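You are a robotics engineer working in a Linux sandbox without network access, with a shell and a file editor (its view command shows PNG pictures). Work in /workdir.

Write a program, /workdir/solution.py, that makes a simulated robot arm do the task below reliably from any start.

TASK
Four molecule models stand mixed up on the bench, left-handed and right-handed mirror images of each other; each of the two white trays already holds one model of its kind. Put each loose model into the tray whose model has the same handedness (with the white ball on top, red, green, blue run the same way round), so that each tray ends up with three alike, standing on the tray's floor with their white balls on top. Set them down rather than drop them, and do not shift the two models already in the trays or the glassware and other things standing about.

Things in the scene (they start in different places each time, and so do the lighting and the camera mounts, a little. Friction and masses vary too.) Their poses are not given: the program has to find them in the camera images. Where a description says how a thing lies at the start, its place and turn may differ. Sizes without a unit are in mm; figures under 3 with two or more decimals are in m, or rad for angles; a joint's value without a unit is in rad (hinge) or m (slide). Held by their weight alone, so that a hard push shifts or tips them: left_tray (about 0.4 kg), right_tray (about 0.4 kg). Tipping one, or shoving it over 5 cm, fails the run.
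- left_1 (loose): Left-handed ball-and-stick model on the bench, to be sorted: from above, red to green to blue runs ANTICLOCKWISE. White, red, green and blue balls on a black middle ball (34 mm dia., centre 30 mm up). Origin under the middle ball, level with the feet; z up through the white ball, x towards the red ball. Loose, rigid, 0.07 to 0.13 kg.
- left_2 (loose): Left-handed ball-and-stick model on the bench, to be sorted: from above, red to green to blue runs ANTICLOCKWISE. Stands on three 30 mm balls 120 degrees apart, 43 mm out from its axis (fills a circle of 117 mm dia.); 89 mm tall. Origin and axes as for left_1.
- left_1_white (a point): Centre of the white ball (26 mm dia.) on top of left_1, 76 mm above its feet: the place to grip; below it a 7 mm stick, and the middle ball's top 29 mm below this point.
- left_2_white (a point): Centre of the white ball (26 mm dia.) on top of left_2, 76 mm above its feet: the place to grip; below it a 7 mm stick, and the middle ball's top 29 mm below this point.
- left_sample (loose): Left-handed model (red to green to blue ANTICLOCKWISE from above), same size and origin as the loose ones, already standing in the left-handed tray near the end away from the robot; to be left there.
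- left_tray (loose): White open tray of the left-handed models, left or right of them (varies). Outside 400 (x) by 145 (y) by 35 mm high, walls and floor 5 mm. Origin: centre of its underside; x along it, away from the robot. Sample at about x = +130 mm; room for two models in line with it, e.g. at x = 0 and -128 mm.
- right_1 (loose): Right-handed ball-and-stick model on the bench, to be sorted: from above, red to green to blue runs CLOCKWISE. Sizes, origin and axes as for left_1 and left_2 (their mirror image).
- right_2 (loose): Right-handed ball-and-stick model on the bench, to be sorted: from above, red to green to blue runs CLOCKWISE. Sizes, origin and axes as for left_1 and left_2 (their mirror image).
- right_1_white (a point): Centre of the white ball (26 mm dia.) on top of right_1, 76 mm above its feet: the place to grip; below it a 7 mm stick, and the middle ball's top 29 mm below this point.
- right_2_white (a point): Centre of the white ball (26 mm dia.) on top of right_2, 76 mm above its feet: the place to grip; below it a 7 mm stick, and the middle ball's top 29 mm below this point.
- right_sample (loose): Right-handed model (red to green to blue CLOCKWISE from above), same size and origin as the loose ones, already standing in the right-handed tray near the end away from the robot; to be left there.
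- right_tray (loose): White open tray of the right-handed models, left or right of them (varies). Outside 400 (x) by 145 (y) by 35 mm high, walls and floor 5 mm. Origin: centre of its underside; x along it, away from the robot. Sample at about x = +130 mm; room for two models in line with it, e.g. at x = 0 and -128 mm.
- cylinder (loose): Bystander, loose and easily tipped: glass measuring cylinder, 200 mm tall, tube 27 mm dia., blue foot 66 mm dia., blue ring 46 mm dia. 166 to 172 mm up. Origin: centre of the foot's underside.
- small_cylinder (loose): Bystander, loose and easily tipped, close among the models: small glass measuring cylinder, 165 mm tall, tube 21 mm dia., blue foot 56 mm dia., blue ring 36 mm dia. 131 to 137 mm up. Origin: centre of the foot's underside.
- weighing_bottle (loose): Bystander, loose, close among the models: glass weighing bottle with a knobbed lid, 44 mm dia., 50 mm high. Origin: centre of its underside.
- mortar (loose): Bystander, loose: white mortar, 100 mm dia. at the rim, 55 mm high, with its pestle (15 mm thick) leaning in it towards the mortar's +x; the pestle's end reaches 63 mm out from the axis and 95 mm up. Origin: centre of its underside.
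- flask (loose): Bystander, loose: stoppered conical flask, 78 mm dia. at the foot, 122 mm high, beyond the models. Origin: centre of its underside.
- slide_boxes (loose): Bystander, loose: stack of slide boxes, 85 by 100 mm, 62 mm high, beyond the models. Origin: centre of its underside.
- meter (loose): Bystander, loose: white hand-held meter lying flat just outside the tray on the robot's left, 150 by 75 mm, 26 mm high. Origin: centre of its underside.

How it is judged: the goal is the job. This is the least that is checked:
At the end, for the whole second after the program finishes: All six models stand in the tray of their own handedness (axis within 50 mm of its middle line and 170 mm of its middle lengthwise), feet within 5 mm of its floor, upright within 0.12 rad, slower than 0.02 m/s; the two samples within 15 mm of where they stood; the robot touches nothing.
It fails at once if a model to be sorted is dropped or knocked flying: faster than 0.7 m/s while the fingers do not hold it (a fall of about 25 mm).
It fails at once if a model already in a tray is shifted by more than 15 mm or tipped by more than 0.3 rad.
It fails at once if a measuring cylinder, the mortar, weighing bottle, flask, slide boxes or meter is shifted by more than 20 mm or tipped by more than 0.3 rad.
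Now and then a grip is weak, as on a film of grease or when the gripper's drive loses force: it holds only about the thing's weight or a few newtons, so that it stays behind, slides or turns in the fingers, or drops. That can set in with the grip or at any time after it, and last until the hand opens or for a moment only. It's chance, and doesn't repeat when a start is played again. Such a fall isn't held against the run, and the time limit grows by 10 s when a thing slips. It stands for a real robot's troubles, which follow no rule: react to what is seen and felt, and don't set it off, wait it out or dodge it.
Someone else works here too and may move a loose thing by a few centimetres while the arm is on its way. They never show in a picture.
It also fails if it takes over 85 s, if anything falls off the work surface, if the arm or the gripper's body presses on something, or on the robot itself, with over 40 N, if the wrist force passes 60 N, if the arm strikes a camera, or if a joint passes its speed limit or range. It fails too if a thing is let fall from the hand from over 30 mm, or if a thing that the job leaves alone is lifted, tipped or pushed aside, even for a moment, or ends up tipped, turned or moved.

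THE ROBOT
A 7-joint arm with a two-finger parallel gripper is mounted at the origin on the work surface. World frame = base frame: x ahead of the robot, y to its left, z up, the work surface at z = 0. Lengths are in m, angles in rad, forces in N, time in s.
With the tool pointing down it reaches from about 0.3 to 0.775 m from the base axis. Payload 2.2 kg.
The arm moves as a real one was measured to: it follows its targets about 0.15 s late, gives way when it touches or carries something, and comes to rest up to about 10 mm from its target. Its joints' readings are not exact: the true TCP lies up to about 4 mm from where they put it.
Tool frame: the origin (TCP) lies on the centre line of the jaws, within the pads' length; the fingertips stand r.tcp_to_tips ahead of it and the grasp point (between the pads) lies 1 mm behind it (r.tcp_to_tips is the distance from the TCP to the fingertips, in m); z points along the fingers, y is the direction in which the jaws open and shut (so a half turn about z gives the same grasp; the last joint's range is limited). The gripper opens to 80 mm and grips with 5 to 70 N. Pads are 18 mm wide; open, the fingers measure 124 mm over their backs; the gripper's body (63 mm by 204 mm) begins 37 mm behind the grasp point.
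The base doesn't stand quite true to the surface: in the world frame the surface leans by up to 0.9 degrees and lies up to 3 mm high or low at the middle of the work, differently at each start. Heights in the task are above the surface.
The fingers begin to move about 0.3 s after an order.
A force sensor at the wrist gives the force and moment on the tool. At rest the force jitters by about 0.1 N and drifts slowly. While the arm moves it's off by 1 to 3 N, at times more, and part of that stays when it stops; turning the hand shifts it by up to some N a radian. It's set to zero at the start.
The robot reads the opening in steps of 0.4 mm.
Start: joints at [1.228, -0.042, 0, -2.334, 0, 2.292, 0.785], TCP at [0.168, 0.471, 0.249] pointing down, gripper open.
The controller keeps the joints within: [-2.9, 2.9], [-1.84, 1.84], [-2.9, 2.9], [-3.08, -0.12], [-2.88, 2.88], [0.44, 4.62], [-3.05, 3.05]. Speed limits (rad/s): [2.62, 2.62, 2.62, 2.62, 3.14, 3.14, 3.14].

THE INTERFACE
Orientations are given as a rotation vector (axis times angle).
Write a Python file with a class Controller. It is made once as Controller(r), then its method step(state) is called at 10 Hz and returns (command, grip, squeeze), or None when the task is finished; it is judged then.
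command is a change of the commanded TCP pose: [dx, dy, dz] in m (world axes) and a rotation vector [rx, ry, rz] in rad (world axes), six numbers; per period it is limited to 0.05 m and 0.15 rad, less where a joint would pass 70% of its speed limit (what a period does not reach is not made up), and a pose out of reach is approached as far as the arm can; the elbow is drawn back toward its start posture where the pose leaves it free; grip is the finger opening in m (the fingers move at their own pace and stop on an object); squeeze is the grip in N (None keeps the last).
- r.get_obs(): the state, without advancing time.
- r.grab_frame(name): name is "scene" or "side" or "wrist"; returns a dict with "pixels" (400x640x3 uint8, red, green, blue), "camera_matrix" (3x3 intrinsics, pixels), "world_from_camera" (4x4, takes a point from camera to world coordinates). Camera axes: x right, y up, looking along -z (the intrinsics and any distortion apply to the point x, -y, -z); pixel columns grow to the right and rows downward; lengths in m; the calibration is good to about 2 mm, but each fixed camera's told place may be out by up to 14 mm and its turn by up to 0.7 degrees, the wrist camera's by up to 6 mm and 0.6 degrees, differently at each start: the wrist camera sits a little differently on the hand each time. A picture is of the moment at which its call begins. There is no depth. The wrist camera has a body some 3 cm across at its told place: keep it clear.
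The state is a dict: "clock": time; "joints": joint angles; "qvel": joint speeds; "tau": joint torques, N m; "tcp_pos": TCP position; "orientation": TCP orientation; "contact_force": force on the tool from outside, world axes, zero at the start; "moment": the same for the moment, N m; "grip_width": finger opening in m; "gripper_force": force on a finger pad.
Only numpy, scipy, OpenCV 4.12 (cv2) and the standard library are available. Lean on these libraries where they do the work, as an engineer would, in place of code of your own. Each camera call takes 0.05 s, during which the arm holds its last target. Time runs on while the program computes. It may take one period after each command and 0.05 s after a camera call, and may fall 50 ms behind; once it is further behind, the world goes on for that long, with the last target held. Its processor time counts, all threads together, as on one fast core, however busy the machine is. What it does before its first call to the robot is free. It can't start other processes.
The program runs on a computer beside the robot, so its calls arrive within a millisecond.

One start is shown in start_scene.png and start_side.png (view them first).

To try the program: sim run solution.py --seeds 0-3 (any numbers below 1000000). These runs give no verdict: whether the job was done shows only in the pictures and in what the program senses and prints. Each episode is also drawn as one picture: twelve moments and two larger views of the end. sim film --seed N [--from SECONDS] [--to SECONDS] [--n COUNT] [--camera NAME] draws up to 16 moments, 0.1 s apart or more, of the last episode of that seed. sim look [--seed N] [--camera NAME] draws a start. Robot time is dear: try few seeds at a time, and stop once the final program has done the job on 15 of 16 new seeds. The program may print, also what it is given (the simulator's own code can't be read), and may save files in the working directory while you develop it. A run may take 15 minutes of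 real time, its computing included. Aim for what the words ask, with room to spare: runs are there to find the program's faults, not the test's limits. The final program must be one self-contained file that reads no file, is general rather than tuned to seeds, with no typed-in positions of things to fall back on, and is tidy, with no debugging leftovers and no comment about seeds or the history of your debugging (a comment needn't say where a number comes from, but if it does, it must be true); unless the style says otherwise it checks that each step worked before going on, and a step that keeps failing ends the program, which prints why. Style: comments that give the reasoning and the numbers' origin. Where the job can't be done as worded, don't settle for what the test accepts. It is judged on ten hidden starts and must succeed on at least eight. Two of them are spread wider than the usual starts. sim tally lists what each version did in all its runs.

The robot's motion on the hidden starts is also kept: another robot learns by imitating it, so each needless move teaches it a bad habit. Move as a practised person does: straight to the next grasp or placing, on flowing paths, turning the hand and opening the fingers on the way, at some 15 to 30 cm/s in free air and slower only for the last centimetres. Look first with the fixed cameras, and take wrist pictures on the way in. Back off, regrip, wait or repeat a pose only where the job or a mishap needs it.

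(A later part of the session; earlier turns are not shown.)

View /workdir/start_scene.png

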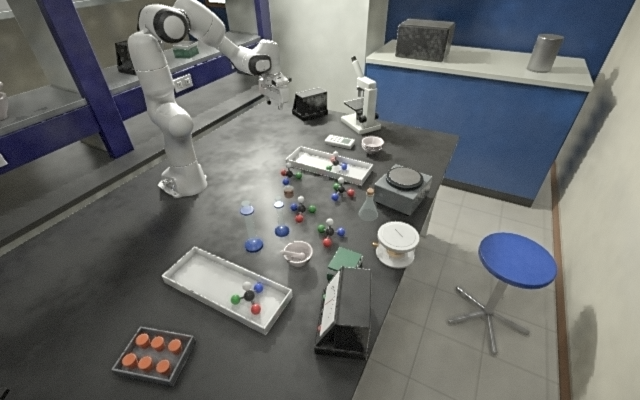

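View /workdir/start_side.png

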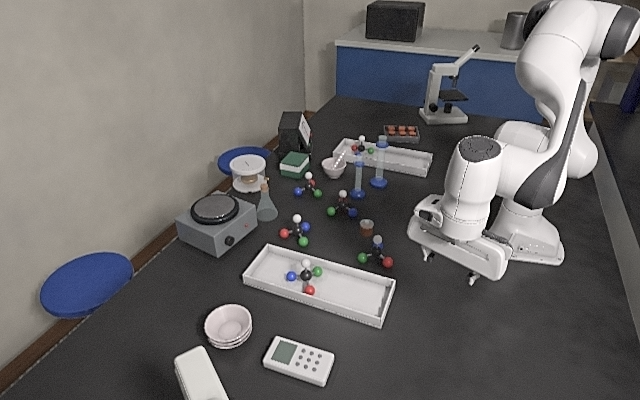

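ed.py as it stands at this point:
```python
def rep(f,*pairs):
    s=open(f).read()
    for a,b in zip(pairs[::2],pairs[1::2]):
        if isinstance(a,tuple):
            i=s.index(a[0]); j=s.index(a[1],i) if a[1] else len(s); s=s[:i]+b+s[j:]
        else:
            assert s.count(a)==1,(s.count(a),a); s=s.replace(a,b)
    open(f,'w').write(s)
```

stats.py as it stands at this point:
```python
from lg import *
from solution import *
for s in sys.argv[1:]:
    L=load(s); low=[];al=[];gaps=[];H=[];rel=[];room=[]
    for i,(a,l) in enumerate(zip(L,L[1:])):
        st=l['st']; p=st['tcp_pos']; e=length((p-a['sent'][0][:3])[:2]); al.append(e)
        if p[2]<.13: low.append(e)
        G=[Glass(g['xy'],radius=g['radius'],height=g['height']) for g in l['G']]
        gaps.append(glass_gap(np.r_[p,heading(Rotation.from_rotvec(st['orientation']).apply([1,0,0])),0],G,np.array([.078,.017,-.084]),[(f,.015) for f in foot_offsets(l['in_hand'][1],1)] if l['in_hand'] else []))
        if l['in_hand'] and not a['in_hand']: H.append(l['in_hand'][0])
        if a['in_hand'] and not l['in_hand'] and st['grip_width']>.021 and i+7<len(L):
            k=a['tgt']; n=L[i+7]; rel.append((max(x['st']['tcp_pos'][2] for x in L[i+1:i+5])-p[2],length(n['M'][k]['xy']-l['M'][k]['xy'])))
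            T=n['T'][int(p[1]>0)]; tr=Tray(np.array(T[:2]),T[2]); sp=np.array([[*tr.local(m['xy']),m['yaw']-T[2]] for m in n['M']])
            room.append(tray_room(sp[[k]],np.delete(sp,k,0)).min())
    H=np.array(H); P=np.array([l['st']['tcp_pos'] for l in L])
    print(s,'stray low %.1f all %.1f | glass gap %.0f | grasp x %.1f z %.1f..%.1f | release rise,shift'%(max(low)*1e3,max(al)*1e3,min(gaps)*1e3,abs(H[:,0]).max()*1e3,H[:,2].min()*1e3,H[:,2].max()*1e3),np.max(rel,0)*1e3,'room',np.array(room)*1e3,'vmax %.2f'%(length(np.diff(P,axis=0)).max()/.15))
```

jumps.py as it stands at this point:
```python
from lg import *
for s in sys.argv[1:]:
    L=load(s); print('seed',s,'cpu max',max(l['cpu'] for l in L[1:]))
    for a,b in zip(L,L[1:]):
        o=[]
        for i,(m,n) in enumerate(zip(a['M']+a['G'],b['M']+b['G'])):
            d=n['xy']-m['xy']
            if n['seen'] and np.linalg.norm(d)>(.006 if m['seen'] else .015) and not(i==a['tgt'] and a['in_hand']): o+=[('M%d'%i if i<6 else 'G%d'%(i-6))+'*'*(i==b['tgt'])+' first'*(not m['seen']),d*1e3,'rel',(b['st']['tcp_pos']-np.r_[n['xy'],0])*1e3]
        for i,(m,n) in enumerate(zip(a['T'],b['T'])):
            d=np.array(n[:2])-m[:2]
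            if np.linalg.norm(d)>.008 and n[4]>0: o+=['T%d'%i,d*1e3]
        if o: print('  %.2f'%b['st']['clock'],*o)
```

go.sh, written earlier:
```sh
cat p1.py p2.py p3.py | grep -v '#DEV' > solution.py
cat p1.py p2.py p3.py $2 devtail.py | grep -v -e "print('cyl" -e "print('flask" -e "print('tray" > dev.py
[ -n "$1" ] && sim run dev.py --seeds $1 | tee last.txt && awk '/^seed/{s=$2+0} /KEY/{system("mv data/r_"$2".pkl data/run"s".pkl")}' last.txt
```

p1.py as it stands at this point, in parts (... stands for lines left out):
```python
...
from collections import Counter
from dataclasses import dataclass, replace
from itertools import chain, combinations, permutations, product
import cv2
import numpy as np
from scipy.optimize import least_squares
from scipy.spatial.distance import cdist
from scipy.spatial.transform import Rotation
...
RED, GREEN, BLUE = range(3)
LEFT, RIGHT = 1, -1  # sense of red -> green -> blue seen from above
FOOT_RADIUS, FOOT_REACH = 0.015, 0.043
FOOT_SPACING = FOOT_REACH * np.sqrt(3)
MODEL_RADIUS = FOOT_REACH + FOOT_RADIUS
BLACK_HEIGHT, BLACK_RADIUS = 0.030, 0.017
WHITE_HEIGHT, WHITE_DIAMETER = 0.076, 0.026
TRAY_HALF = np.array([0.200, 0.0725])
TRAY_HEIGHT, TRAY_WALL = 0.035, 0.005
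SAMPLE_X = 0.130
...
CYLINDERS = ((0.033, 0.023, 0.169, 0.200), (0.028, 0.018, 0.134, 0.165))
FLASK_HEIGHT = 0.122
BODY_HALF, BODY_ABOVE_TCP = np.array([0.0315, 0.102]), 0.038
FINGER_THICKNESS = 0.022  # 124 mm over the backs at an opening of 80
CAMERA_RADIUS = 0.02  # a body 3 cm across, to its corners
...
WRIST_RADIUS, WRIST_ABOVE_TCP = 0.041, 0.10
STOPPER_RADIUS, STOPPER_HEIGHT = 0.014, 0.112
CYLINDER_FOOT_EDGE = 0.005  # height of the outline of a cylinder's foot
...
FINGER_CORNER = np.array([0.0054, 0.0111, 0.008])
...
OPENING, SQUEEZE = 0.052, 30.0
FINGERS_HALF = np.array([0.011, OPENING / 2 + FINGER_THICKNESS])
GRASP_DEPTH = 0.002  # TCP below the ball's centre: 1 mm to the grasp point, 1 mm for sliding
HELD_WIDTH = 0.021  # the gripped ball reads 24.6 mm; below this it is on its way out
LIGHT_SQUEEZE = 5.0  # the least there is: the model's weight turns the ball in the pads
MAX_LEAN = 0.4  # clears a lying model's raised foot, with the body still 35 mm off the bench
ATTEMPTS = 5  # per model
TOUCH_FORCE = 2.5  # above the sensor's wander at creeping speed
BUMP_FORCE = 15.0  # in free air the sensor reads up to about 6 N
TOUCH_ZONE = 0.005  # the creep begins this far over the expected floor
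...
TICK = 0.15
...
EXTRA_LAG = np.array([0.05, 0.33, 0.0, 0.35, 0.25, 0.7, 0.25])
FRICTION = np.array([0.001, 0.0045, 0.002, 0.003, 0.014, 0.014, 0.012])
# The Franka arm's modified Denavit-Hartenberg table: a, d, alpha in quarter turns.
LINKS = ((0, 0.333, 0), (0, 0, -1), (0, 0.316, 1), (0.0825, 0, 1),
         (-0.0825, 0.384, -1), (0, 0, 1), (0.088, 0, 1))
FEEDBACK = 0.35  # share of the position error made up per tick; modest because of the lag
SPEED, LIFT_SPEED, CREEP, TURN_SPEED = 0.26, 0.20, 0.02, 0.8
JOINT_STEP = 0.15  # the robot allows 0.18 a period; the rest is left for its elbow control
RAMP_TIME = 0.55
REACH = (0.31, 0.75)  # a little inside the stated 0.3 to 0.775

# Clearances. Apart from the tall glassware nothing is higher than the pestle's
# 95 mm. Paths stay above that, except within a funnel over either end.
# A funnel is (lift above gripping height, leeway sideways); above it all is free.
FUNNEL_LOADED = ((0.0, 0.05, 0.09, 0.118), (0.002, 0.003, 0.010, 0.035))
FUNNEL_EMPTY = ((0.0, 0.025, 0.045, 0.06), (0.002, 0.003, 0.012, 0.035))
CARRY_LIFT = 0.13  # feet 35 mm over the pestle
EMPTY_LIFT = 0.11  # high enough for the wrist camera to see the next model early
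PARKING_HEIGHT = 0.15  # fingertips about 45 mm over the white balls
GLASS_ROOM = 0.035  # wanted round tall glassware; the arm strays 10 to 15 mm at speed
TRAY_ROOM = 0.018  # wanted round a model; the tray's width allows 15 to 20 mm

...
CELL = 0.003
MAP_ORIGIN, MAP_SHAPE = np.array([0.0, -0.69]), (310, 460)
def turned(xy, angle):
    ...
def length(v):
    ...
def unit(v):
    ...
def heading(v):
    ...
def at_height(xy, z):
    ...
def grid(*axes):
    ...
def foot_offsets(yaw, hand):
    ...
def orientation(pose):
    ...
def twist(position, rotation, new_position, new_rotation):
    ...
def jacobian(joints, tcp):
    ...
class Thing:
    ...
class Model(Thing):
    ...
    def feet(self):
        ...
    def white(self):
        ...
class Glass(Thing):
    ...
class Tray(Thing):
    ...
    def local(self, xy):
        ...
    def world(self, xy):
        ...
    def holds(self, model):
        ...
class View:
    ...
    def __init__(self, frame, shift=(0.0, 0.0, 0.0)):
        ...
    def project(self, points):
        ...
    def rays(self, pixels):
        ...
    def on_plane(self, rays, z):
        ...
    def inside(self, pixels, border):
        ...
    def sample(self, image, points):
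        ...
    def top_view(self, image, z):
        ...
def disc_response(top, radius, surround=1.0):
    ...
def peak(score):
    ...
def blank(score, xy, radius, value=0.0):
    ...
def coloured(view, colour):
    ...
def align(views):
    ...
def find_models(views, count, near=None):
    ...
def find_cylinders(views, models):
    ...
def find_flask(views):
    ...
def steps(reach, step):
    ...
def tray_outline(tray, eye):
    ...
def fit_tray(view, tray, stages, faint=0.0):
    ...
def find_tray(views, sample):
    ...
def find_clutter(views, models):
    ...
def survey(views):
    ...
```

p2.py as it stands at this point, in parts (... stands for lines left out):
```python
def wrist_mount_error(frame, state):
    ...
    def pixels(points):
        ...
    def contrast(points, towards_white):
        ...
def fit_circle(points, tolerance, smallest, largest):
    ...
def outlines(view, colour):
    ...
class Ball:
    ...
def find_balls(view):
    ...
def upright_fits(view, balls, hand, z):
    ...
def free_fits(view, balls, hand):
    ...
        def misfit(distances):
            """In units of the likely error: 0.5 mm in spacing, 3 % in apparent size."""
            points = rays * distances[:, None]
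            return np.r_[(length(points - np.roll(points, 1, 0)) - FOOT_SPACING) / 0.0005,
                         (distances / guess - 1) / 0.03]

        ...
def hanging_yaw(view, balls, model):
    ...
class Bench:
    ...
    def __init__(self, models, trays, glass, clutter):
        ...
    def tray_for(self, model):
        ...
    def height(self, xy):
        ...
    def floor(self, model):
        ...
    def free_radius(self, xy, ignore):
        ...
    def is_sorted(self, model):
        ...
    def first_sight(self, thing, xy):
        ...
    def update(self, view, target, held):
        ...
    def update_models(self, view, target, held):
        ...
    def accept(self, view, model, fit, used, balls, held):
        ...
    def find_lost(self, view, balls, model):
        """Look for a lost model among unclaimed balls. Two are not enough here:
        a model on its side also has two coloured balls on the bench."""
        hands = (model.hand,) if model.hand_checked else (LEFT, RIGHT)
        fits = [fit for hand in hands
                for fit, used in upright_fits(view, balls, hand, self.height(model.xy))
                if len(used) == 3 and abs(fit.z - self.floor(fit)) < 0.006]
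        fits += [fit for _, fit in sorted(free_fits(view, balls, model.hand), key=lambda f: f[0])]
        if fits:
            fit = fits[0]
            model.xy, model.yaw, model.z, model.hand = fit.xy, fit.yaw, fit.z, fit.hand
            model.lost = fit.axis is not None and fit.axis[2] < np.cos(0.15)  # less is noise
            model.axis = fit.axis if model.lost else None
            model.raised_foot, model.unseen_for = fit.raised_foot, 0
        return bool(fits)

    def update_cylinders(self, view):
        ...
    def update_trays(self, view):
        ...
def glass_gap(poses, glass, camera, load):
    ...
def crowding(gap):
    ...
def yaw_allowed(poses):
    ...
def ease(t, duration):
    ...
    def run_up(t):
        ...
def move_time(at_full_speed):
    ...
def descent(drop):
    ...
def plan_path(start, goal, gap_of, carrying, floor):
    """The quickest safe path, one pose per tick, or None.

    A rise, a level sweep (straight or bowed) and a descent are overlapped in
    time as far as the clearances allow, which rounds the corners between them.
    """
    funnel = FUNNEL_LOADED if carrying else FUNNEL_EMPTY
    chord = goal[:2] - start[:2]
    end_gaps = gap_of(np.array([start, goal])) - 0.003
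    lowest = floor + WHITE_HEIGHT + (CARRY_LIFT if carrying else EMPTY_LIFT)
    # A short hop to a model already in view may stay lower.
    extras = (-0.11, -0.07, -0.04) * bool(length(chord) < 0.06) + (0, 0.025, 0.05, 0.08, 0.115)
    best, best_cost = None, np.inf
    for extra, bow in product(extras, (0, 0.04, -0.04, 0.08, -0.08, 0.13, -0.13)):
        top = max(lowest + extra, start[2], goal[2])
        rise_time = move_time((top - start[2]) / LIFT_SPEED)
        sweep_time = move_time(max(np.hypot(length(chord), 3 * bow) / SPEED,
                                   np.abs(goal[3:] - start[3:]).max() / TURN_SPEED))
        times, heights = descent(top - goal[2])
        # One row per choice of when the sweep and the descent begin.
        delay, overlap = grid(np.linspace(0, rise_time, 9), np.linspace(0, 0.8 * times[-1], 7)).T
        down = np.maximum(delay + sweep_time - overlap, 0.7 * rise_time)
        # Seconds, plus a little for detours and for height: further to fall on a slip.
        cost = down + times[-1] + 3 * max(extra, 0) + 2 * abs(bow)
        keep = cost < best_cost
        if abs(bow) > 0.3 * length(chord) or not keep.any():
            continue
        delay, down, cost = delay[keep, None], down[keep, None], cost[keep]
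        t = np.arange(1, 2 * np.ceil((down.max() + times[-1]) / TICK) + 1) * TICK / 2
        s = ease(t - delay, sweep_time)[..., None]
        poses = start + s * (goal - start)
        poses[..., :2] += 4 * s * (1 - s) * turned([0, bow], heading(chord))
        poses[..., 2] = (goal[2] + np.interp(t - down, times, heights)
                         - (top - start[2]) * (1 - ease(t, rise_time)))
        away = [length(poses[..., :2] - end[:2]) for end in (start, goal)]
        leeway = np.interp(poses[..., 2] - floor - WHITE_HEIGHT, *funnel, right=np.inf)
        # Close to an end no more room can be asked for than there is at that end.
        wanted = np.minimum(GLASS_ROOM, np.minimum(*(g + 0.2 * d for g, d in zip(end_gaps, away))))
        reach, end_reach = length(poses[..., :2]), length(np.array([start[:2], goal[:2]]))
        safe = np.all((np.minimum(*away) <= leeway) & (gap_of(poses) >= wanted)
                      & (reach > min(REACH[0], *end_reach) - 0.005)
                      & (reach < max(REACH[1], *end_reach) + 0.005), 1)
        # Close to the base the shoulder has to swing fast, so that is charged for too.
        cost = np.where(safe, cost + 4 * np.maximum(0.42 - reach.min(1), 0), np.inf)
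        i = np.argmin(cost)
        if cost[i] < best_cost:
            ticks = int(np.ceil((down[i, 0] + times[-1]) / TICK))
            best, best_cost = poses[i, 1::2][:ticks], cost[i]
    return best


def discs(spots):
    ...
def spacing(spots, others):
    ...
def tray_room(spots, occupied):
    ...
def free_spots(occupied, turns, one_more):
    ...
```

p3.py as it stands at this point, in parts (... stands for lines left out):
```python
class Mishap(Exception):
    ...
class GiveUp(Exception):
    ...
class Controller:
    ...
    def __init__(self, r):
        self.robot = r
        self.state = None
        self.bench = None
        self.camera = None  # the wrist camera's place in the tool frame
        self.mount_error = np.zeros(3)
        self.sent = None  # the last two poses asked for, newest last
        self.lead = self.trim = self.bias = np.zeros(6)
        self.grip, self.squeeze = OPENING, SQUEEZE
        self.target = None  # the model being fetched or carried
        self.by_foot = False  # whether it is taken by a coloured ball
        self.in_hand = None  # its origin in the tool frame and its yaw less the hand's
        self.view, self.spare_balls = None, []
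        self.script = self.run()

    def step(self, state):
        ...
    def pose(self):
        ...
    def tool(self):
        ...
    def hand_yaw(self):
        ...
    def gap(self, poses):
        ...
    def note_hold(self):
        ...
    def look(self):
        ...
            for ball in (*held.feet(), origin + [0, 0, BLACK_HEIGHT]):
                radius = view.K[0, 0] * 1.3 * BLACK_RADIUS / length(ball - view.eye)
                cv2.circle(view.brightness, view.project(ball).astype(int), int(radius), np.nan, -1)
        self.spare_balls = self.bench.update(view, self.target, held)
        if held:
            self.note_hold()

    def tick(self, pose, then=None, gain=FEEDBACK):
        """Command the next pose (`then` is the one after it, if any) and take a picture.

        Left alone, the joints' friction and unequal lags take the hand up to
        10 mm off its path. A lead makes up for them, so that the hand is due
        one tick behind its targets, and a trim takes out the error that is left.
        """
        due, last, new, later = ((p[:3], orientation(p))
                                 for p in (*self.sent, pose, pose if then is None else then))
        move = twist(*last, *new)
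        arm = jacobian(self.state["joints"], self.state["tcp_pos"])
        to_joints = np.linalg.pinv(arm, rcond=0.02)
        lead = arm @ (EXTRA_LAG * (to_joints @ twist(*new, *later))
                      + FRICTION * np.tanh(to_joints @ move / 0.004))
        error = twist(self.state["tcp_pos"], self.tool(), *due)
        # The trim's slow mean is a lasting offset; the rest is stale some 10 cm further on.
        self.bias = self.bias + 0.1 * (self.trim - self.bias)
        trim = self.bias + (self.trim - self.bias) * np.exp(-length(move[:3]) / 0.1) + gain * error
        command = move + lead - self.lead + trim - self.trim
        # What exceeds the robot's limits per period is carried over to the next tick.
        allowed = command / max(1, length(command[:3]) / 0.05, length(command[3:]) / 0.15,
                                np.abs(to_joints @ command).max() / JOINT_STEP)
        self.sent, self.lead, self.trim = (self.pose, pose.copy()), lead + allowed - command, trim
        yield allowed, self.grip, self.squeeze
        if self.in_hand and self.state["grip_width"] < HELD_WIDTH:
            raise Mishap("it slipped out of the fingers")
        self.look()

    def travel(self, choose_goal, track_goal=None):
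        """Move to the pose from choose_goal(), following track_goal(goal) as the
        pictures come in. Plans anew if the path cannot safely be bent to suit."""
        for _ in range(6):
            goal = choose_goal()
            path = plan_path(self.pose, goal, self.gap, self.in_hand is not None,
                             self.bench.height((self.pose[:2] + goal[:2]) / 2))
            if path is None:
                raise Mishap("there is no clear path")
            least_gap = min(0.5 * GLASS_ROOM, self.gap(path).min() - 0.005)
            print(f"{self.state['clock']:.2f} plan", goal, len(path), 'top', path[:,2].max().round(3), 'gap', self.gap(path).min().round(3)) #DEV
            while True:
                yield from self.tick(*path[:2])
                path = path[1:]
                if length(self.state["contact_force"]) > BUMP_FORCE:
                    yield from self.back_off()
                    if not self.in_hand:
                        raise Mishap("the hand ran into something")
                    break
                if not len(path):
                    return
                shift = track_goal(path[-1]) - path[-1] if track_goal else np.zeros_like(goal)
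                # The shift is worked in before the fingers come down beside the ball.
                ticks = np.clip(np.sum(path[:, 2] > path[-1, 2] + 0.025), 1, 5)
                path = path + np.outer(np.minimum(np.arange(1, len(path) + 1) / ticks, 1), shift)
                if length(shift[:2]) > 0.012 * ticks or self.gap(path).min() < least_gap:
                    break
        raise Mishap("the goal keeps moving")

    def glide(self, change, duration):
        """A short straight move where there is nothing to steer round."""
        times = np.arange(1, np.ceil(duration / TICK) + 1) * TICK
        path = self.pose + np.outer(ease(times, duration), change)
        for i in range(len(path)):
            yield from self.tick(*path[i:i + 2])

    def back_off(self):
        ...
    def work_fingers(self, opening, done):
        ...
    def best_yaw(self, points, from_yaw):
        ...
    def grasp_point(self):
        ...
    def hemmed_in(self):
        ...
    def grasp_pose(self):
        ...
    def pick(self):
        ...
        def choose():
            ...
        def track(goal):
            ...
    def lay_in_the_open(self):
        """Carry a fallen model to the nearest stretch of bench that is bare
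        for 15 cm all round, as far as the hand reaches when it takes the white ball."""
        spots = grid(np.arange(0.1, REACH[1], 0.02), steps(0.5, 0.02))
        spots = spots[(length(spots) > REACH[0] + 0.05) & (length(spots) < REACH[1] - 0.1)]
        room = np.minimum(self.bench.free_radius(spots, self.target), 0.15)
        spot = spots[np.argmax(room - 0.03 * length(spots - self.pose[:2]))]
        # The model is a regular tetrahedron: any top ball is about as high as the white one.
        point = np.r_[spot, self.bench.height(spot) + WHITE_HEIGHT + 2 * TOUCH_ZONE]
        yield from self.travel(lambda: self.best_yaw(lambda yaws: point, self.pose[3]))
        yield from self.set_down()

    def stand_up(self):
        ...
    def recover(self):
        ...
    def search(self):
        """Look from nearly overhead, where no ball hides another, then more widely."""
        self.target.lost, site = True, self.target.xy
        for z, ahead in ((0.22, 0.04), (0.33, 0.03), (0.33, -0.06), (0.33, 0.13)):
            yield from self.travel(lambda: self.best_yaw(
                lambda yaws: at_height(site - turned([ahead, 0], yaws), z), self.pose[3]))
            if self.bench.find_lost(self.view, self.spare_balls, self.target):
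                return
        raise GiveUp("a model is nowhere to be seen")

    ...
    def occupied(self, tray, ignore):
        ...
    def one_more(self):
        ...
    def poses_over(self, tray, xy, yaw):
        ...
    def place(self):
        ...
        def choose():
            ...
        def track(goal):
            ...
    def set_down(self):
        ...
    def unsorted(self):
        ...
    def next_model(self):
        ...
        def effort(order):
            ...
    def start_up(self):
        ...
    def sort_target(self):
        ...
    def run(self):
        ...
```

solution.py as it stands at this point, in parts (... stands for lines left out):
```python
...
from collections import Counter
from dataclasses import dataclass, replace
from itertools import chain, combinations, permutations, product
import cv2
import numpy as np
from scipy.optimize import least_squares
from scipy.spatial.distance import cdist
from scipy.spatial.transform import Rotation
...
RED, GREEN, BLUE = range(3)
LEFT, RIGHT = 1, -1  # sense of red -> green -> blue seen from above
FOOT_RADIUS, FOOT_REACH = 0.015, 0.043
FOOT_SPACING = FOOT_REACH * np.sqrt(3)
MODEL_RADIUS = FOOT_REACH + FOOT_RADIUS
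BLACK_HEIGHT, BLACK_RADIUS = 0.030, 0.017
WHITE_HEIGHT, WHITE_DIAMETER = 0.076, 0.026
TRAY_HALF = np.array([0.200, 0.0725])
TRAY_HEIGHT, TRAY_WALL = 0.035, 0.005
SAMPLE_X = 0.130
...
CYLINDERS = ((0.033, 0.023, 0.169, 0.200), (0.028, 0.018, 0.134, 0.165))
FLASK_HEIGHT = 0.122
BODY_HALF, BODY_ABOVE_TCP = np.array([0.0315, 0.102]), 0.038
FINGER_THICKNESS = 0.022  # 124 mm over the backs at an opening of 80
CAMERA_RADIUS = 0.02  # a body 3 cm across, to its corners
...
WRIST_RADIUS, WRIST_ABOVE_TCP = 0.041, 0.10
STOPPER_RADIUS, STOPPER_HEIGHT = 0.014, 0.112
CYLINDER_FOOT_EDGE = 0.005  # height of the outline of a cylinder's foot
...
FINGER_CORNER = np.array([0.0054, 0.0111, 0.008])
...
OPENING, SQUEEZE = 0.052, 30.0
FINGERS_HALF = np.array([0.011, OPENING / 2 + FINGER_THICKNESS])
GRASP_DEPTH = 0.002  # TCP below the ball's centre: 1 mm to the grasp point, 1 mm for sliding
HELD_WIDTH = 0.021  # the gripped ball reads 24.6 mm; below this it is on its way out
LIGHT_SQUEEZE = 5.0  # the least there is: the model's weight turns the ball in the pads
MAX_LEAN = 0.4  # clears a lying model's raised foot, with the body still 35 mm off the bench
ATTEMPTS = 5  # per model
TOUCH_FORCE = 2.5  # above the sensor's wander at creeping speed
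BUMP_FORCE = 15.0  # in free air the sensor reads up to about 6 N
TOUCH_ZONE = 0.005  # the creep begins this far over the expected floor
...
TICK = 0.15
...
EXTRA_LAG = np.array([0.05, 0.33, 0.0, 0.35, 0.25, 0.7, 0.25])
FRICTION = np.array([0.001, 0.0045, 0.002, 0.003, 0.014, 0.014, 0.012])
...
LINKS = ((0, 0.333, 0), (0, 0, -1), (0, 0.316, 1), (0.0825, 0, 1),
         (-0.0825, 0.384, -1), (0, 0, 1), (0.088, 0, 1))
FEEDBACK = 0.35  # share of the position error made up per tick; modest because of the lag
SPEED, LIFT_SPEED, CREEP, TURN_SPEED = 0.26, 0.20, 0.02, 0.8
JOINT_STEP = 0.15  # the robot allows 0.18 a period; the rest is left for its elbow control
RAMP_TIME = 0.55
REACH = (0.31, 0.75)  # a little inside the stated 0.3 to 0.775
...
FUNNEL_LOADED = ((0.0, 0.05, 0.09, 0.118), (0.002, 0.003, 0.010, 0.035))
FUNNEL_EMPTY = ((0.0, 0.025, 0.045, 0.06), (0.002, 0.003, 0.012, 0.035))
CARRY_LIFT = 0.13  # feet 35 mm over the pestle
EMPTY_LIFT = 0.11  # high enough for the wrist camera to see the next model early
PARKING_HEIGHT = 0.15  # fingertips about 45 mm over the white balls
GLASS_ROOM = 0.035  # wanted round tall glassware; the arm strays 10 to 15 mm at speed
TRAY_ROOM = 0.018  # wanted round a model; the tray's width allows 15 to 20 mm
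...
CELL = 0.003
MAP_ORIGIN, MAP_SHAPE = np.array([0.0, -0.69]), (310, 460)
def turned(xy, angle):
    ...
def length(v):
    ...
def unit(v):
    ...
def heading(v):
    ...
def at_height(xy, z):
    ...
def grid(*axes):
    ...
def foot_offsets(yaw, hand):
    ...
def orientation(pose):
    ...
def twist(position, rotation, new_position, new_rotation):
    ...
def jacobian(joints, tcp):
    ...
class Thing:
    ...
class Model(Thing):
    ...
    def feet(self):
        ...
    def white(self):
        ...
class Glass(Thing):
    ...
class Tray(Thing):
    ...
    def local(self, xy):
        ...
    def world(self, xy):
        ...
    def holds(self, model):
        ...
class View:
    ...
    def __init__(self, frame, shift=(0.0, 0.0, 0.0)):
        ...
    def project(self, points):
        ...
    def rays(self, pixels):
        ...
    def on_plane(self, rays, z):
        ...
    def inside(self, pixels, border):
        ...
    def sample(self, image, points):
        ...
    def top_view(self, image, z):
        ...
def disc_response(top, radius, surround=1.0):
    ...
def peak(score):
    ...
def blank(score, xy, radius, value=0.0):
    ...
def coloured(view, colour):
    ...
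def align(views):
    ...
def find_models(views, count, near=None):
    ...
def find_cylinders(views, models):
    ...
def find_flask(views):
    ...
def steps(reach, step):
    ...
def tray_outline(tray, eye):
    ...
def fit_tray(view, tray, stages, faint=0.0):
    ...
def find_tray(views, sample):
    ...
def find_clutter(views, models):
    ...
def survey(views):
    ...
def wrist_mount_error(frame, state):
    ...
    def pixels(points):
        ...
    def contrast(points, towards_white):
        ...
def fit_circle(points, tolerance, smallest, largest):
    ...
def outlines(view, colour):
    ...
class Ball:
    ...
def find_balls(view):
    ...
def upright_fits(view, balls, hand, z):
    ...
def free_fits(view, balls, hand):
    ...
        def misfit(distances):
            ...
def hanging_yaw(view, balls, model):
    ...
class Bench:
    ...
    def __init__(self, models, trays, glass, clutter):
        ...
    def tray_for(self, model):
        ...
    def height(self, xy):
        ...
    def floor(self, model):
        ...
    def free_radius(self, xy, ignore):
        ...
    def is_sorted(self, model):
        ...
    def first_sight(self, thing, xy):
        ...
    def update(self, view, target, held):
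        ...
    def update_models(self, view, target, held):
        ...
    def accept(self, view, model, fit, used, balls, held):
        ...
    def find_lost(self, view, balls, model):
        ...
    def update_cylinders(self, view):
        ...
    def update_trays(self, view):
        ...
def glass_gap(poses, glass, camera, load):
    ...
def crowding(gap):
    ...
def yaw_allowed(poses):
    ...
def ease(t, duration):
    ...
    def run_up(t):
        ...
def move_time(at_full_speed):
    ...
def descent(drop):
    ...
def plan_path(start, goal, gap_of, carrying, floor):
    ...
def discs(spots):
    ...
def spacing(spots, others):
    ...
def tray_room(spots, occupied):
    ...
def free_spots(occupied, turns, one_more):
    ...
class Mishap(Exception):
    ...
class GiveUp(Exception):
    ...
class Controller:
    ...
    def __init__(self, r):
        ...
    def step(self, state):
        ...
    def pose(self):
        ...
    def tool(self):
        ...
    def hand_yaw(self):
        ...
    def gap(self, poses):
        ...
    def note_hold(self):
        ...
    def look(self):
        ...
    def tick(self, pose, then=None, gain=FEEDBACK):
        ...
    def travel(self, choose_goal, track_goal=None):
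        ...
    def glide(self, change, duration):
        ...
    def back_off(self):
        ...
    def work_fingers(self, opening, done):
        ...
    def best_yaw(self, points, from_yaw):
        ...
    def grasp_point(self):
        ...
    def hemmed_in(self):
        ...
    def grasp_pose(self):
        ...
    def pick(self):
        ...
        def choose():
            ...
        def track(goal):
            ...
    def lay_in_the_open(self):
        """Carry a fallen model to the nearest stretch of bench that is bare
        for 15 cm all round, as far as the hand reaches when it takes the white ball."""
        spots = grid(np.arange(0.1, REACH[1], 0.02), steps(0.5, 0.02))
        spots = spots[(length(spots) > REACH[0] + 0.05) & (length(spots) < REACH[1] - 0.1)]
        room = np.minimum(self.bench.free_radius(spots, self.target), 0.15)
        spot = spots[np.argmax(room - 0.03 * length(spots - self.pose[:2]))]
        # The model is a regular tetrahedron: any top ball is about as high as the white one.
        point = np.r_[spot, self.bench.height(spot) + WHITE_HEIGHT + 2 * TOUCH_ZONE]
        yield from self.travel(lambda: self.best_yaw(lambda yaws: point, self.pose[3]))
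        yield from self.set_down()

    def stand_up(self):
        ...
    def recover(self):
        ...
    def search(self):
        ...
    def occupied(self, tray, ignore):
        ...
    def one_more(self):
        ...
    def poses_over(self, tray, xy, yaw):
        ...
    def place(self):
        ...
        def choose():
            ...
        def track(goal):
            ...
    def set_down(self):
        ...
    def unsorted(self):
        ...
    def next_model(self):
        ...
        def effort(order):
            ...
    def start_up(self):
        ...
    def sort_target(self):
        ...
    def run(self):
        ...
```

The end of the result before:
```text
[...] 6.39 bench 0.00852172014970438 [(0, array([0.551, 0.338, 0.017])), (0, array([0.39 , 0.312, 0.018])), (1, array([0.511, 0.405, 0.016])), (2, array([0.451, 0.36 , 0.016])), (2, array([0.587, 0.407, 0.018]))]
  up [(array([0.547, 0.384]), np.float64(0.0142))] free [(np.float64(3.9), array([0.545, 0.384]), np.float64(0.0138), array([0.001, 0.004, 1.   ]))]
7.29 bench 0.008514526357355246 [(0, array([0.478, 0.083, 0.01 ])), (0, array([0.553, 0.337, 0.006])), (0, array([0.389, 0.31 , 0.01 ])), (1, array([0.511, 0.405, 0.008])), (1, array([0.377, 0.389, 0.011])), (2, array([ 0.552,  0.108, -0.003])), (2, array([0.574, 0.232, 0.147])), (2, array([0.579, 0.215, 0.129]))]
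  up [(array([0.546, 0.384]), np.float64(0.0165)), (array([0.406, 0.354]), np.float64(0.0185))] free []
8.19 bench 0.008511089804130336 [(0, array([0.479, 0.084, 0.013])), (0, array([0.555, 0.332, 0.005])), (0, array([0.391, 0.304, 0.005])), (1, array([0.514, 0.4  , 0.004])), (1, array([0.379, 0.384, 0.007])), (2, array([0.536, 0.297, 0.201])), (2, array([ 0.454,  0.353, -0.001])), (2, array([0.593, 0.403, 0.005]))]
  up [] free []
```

```bash
cd /workdir; python3 - <<'E'
from ed import rep
rep('p1.py',("JOINT_STEP = ","RAMP_TIME = "),"# The robot allows 70 % of each joint's speed limit; 10 % is left for its elbow control.\nJOINT_STEP = 0.6 * 0.1 * np.array([2.62, 2.62, 2.62, 2.62, 3.14, 3.14, 3.14])\n",
"((0.0, 0.025, 0.045, 0.06), (0.002, 0.003, 0.012, 0.035))","((0.0, 0.035, 0.055, 0.07), (0.002, 0.003, 0.012, 0.035))")
rep('p2.py',"3 % in apparent","4 % in apparent","- 1) / 0.03]","- 1) / 0.04]","self.floor(fit)) < 0.006","self.floor(fit)) < 0.010",
'''        sweep_time = move_time(max(np.hypot(length(chord), 3 * bow) / SPEED,
                                   np.abs(goal[3:] - start[3:]).max() / TURN_SPEED))''','''        sweep_time = move_time(max(np.hypot(length(chord), 3 * bow) / SPEED, turn / TURN_SPEED))''',
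"    end_gaps = ","    # Joint 7 has to make the hand's turn and undo the base's as well.\n    wrist_turn = goal[3] - start[3] - (heading(goal) - heading(start))\n    turn = max(*np.abs(goal[3:] - start[3:]), 0.8 * abs(wrist_turn))\n    end_gaps = ")
rep('p3.py',"    def travel(self",'''    def advance(self, path):
        """Take one tick along a path and return what is left of it. The pace drops
        where a joint could not keep up, and while the hand is off line near the goal."""
        move = twist(self.pose[:3], orientation(self.pose), path[0, :3], orientation(path[0]))
        pace = 0.9 / max(0.9, self.demand(move + self.backlog))
        if path[0, 2] < min(self.pose[2], path[-1, 2] + 0.06):
            stray = length(self.state["tcp_pos"][:2] - self.sent[0][:2])
            pace = min(pace, np.interp(stray, [0.007, 0.012], [1.0, 0.2]))
        if pace < 1:
            times = np.arange(pace, len(path) + 0.999)
            path = np.column_stack([np.interp(times, np.arange(len(path) + 1), values)
                                    for values in np.vstack([self.pose, path]).T])
            path = path[:1 + np.sum(length(path - path[-1]) > 0.0005)]
        yield from self.tick(*path[:2])
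        return path[1:]

    def travel(self''',"                yield from self.tick(*path[:2])\n                path = path[1:]\n","                path = yield from self.advance(path)\n",
"        for i in range(len(path)):\n            yield from self.tick(*path[i:i + 2])\n","        while len(path):\n            path = yield from self.advance(path)\n",
"    def tick(self",'''    def demand(self, move):
        """A move's size as a share of the most that the robot does in one period."""
        arm = jacobian(self.state["joints"], self.state["tcp_pos"])
        joints = np.linalg.pinv(arm, rcond=0.02) @ move
        return max(length(move[:3]) / 0.05, length(move[3:]) / 0.15, *np.abs(joints) / JOINT_STEP)

    def tick(self''',
"self.tool(), *due)\n","self.tool(), *due) - self.backlog\n",
("        command = move + lead","        yield allowed"),'''        command = move + self.backlog + lead - self.lead + trim - self.trim
        allowed = command / max(1, self.demand(command))
        self.sent = self.pose, pose.copy()
        self.lead, self.trim, self.backlog = lead, trim, command - allowed
''',"        self.grip, self.squeeze = OPENING, SQUEEZE\n","        self.backlog = np.zeros(6)  # what did not fit into the last command\n        self.grip, self.squeeze = OPENING, SQUEEZE\n",
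("        spots = grid(np.arange(0.1, REACH","        # The model is a regular"),'''        spots = grid(np.arange(0.06, REACH[1], 0.02), steps(0.5, 0.02))
        spots = spots[(length(spots) > REACH[0] + 0.1) & (length(spots) < REACH[1] - 0.15)]
        room = np.minimum(self.bench.free_radius(spots, self.target), 0.15)
        spot = spots[np.argmax(room - 0.04 * length(spots - self.pose[:2]))]
        # The white ball is turned to point half sideways, half away from the base:
        # leaning towards the base would stretch the wrist into its singularity.
        yaw = self.pose[3] + heading(spot) - 1.0 - heading(self.target.axis)
        middle = heading(spot) + 0.785  # of joint 7's range
        yaw = middle + np.angle(np.exp(1j * (yaw - middle)))
''',"lambda yaws: point, self.pose[3]))","lambda yaws: point, yaw))","((0.22, 0.04), (0.33, 0.03), (0.33, -0.06), (0.33, 0.13))","((0.24, 0.01), (0.33, 0.04), (0.33, -0.06), (0.33, 0.13))")
rep('p3.py',"pace = 0.9 / max(0.9,","pace = 0.95 / max(0.95,")
E
bash go.sh 11-12 h_drop.py | grep -v -e KEY -e spot -e END -e drawn; python3 stats.py 11 12;  bash go.sh 4 | grep -v -e KEY -e spot -e END -e drawn; python3 stats.py 4; python3 jumps.py 11 12 4
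```

```text
seed 11: ran (62.85 s, 0.4 s of it while the program computed)
  peaks (forces smoothed over 0.04 s; joint_speed as a share of its limit): {'wrist_N': 10.04, 'joint_speed': 0.52}
  printed:
    0.00 plan [0.483 0.093 0.074 1.228 0.   ] 20 top 0.248 gap 0.072
    4.19 plan [ 0.408 -0.377  0.085  1.228  0.   ] 25 top 0.206 gap 0.075
    DROP 5.9917
    6.7 s, trouble with a model: it slipped out of the fingers
    6.84 plan [ 0.426 -0.257  0.24   1.24   0.   ] 6 top 0.24 gap 0.207
      found 7.7417 [ 0.433 -0.292] 0.009559515107138594 [-0.003 -0.998  0.065]
    7.74 plan [ 0.432 -0.275  0.079  1.24   0.   ] 12 top 0.24 gap 0.209
    10.14 plan [0.08  0.42  0.081 3.196 0.   ] 33 top 0.23 gap 0.142
    16.29 plan [0.108 0.43  0.24  3.196 0.   ] 7 top 0.224 gap 0.582
      laid 17.3417 [0.113 0.437] -0.0018785973453861217 [ 0.854  0.377 -0.359]
    17.3 s, trouble with a model: it still lies too close to other things
    17.49 plan [0.123 0.437 0.24  3.196 0.   ] 3 top 0.24 gap 0.571
      found 17.9417 [0.114 0.437] -0.0023901072774691057 [ 0.856  0.373 -0.358]
    17.94 plan [0.116 0.438 0.071 3.196 0.   ] 12 top 0.24 gap 0.576
    20.34 plan [0.08  0.44  0.081 3.176 0.   ] 15 top 0.193 gap 0.578
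    23.94 plan [0.089 0.442 0.24  3.176 0.   ] 7 top 0.221 gap 0.606
      laid 24.9917 [0.078 0.442] -0.0019509779434593172 [ 0.861  0.362 -0.359]
    24.99 plan [ 0.118  0.459  0.01   3.539 -0.4  ] 13 top 0.22 gap 0.57
    30.09 plan [ 0.329 -0.366  0.089  2.492  0.   ] 34 top 0.285 gap 0.219
    36.30 plan [ 0.544 -0.009  0.082  2.585  0.   ] 19 top 0.188 gap 0.033
    39.90 plan [0.45  0.391 0.083 2.585 0.   ] 23 top 0.23 gap 0.028
    44.25 plan [0.623 0.237 0.076 2.569 0.   ] 16 top 0.184 gap 0.098
    47.40 plan [ 0.423 -0.385  0.087  1.521  0.   ] 29 top 0.233 gap 0.036
    52.65 plan [ 0.459 -0.217  0.078  1.523  0.   ] 14 top 0.182 gap 0.162
    55.50 plan [0.344 0.366 0.083 0.999 0.   ] 27 top 0.231 gap 0.113
    All models stand in their trays.
seed 12: ran (40.67 s, 0.42 s of it while the program computed)
  peaks (forces smoothed over 0.04 s; joint_speed as a share of its limit): {'wrist_N': 9.2, 'joint_speed': 0.38}
  printed:
    0.00 plan [0.414 0.15  0.074 1.228 0.   ] 18 top 0.248 gap 0.112
    3.90 plan [0.395 0.33  0.085 0.879 0.   ] 17 top 0.221 gap 0.115
    DROP 4.95
    5.7 s, trouble with a model: it slipped out of the fingers
    5.80 plan [0.392 0.316 0.24  0.894 0.   ] 6 top 0.235 gap 0.2
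      found 6.7 [0.432 0.29 ] 0.012172162500290129 [0.04  0.267 0.963]
    6.70 plan [0.434 0.302 0.084 1.424 0.274] 11 top 0.235 gap 0.163
    11.35 plan [0.428 0.348 0.088 1.773 0.   ] 14 top 0.202 gap 0.154
    14.50 plan [ 0.444 -0.033  0.074  1.866  0.   ] 19 top 0.212 gap 0.035
    18.10 plan [ 0.439 -0.336  0.089  1.691  0.   ] 21 top 0.21 gap 0.034
    22.15 plan [ 0.445 -0.176  0.077  1.682  0.   ] 14 top 0.184 gap 0.041
    25.00 plan [ 0.549 -0.324  0.091  2.555  0.   ] 19 top 0.211 gap 0.04
    28.75 plan [0.641 0.006 0.077 0.968 0.   ] 24 top 0.242 gap 0.029
    33.10 plan [0.338 0.324 0.085 1.666 0.   ] 29 top 0.324 gap 0.029
    All models stand in their trays.
2 run
11 stray low 12.6 all 15.3 | glass gap 24 | grasp x 33.1 z 29.0..75.3 | release rise,shift [0.5 1.7] room [-224.8 -238.2   18.6   18.7   19.4   17.6] vmax 0.33
12 stray low 8.6 all 10.2 | glass gap 26 | grasp x 8.9 z 73.4..75.6 | release rise,shift [0.1 0.5] room [18.  18.8 17.  18.5] vmax 0.33
seed 4: ran (37.94 s, 0.34 s of it while the program computed)
  peaks (forces smoothed over 0.04 s; joint_speed as a share of its limit): {'wrist_N': 11.01, 'joint_speed': 0.36}
  printed:
    0.00 plan [0.486 0.168 0.074 1.228 0.   ] 19 top 0.248 gap 0.173
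    4.04 plan [ 0.454 -0.401  0.089  1.403  0.   ] 27 top 0.237 gap 0.038
    8.99 plan [ 0.552 -0.216  0.081 -1.976 -0.   ] 38 top 0.22 gap 0.033
    15.44 plan [ 0.36  -0.382  0.095 -2.499 -0.   ] 19 top 0.239 gap 0.035
    19.19 plan [ 0.506 -0.045  0.081 -1.244 -0.   ] 20 top 0.194 gap 0.028
    22.94 plan [ 0.444  0.454  0.088 -1.069 -0.   ] 25 top 0.236 gap 0.026
    27.59 plan [ 0.659  0.129  0.078 -1.05  -0.   ] 19 top 0.191 gap 0.055
    31.19 plan [ 0.335  0.432  0.094 -0.178 -0.   ] 24 top 0.239 gap 0.053
    All models stand in their trays.
1 run
4 stray low 5.6 all 8.0 | glass gap 20 | grasp x 1.8 z 74.8..75.3 | release rise,shift [0.1 1. ] room [18.3 18.4 19.2 19.7] vmax 0.31
seed 11 cpu max 0.09316171599999912
  1.34 M3* first [-5.3 17.1] rel [-227.6  264.   248.9]
  5.24 G1 first [  3.8 -17.1] rel [-197.1   46.9  193.9]
  7.74 M3* [  3.6 -44.9] rel [ -3.4  37.9 246.3]
  17.34 M3* [15.9  7.4] rel [ -6.   -5.9 203. ]
  32.10 M2 [-7.   0.4] rel [-276.7  213.1  279.6]
  33.30 M2 [ 5.  -6.8] rel [-198.8  -46.8  288.8]
  37.20 M1 [5.1 5.1] rel [-112.2 -108.5  174.5]
  50.40 M0 [-1.5 -6. ] rel [-93.6 105.6 233.2]
seed 12 cpu max 0.10425960999999973
  0.75 M4* first [-10.6  20.6] rel [-228.1  298.8  247.1]
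  4.95 M2 first [  7.1 -20.8] rel [-42.6 228.5 207. ]
  6.70 M4* [ 33.8 -33.1] rel [-40.1  25.3 222.9]
  15.85 M3 first [-7.2 13.7] rel [-207.3  182.5  212.1]
  19.75 T0 [ 3.8 -9.1]
seed 4 cpu max 0.05994614299999945
  0.89 T1 [ 13.9 -12.7]
  6.44 T0 [10.9  1.5]
```

```bash
cd /workdir; python3 - <<'E'
from ed import rep
rep('p3.py',"self.target), 0.15)","self.target), 0.18)",'''that is bare
        for 15 cm all round, as far as the hand reaches when it takes the white ball."""''','''that is bare for 18 cm
        all round: 15 for the hand at the white ball, 3 for rocking as it is let go."""''')
E
bash go.sh; grep -n -e DEV -e "print(" -e seed -e "open(" solution.py; python3 -m pyflakes solution.py 2>/dev/null; sim run solution.py --seeds 1000-1007
```

```text
1186:    def lay_in_the_open(self):
1366:            yield from self.lay_in_the_open()
1384:                    print(f"{self.state['clock']:.1f} s, trouble with a model: {mishap}")
1392:            print("All models stand in their trays.")
1394:            print("Stopped:", reason)
seed 1000: ran (38.9 s, 0.45 s of it while the program computed)
  peaks (forces smoothed over 0.04 s; joint_speed as a share of its limit): {'wrist_N': 7.31, 'joint_speed': 0.47}; upsets: ['left_1 was moved 30 mm at 2.2 s']
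  printed:
    28.7 s, trouble with a model: it slipped out of the fingers
    All models stand in their trays.
seed 1001: ran (34.93 s, 0.33 s of it while the program computed)
  peaks (forces smoothed over 0.04 s; joint_speed as a share of its limit): {'wrist_N': 8.34, 'joint_speed': 0.38}; upsets: ['left_1 was moved 31 mm at 14.9 s']
  printed:
    All models stand in their trays.
seed 1002: ran (38.74 s, 0.29 s of it while the program computed)
  peaks (forces smoothed over 0.04 s; joint_speed as a share of its limit): {'wrist_N': 8.23, 'joint_speed': 0.35}
  printed:
    28.9 s, trouble with a model: it slipped out of the fingers
    All models stand in their trays.
seed 1003: ran (33.22 s, 0.27 s of it while the program computed)
  peaks (forces smoothed over 0.04 s; joint_speed as a share of its limit): {'wrist_N': 6.62, 'joint_speed': 0.36}; upsets: ['left_1 was moved 34 mm at 2.3 s']
  printed:
    All models stand in their trays.
seed 1004: ran (34.93 s, 0.33 s of it while the program computed)
  peaks (forces smoothed over 0.04 s; joint_speed as a share of its limit): {'wrist_N': 7.61, 'joint_speed': 0.28}; upsets: ['left_1 was moved 32 mm at 18.4 s']
  printed:
    All models stand in their trays.
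seed 1005: ran (36.27 s, 0.32 s of it while the program computed)
  peaks (forces smoothed over 0.04 s; joint_speed as a share of its limit): {'wrist_N': 12.31, 'joint_speed': 0.41}
  printed:
    All models stand in their trays.
seed 1006: ran (39.79 s, 0.44 s of it while the program computed)
  peaks (forces smoothed over 0.04 s; joint_speed as a share of its limit): {'wrist_N': 13.69, 'joint_speed': 0.31}; upsets: ['left_1 was moved 27 mm at 3.2 s']
  printed:
    21.0 s, trouble with a model: it slipped out of the fingers
    All models stand in their trays.
seed 1007: ran (30.75 s, 0.35 s of it while the program computed)
  peaks (forces smoothed over 0.04 s; joint_speed as a share of its limit): {'wrist_N': 5.58, 'joint_speed': 0.37}; upsets: ['left_1 was moved 19 mm at 16.2 s']
  printed:
    All models stand in their trays.
seed 1000 drawn, picture: /workdir/pics/film_82_1000.png
seed 1001 drawn, picture: /workdir/pics/film_82_1001.png
seed 1002 drawn, picture: /workdir/pics/film_82_1002.png
seed 1003 drawn, picture: /workdir/pics/film_82_1003.png
seed 1004 drawn, picture: /workdir/pics/film_82_1004.png
seed 1005 drawn, picture: /workdir/pics/film_82_1005.png
seed 1006 drawn, picture: /workdir/pics/film_82_1006.png
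seed 1007 drawn, picture: /workdir/pics/film_82_1007.png
8 run
```

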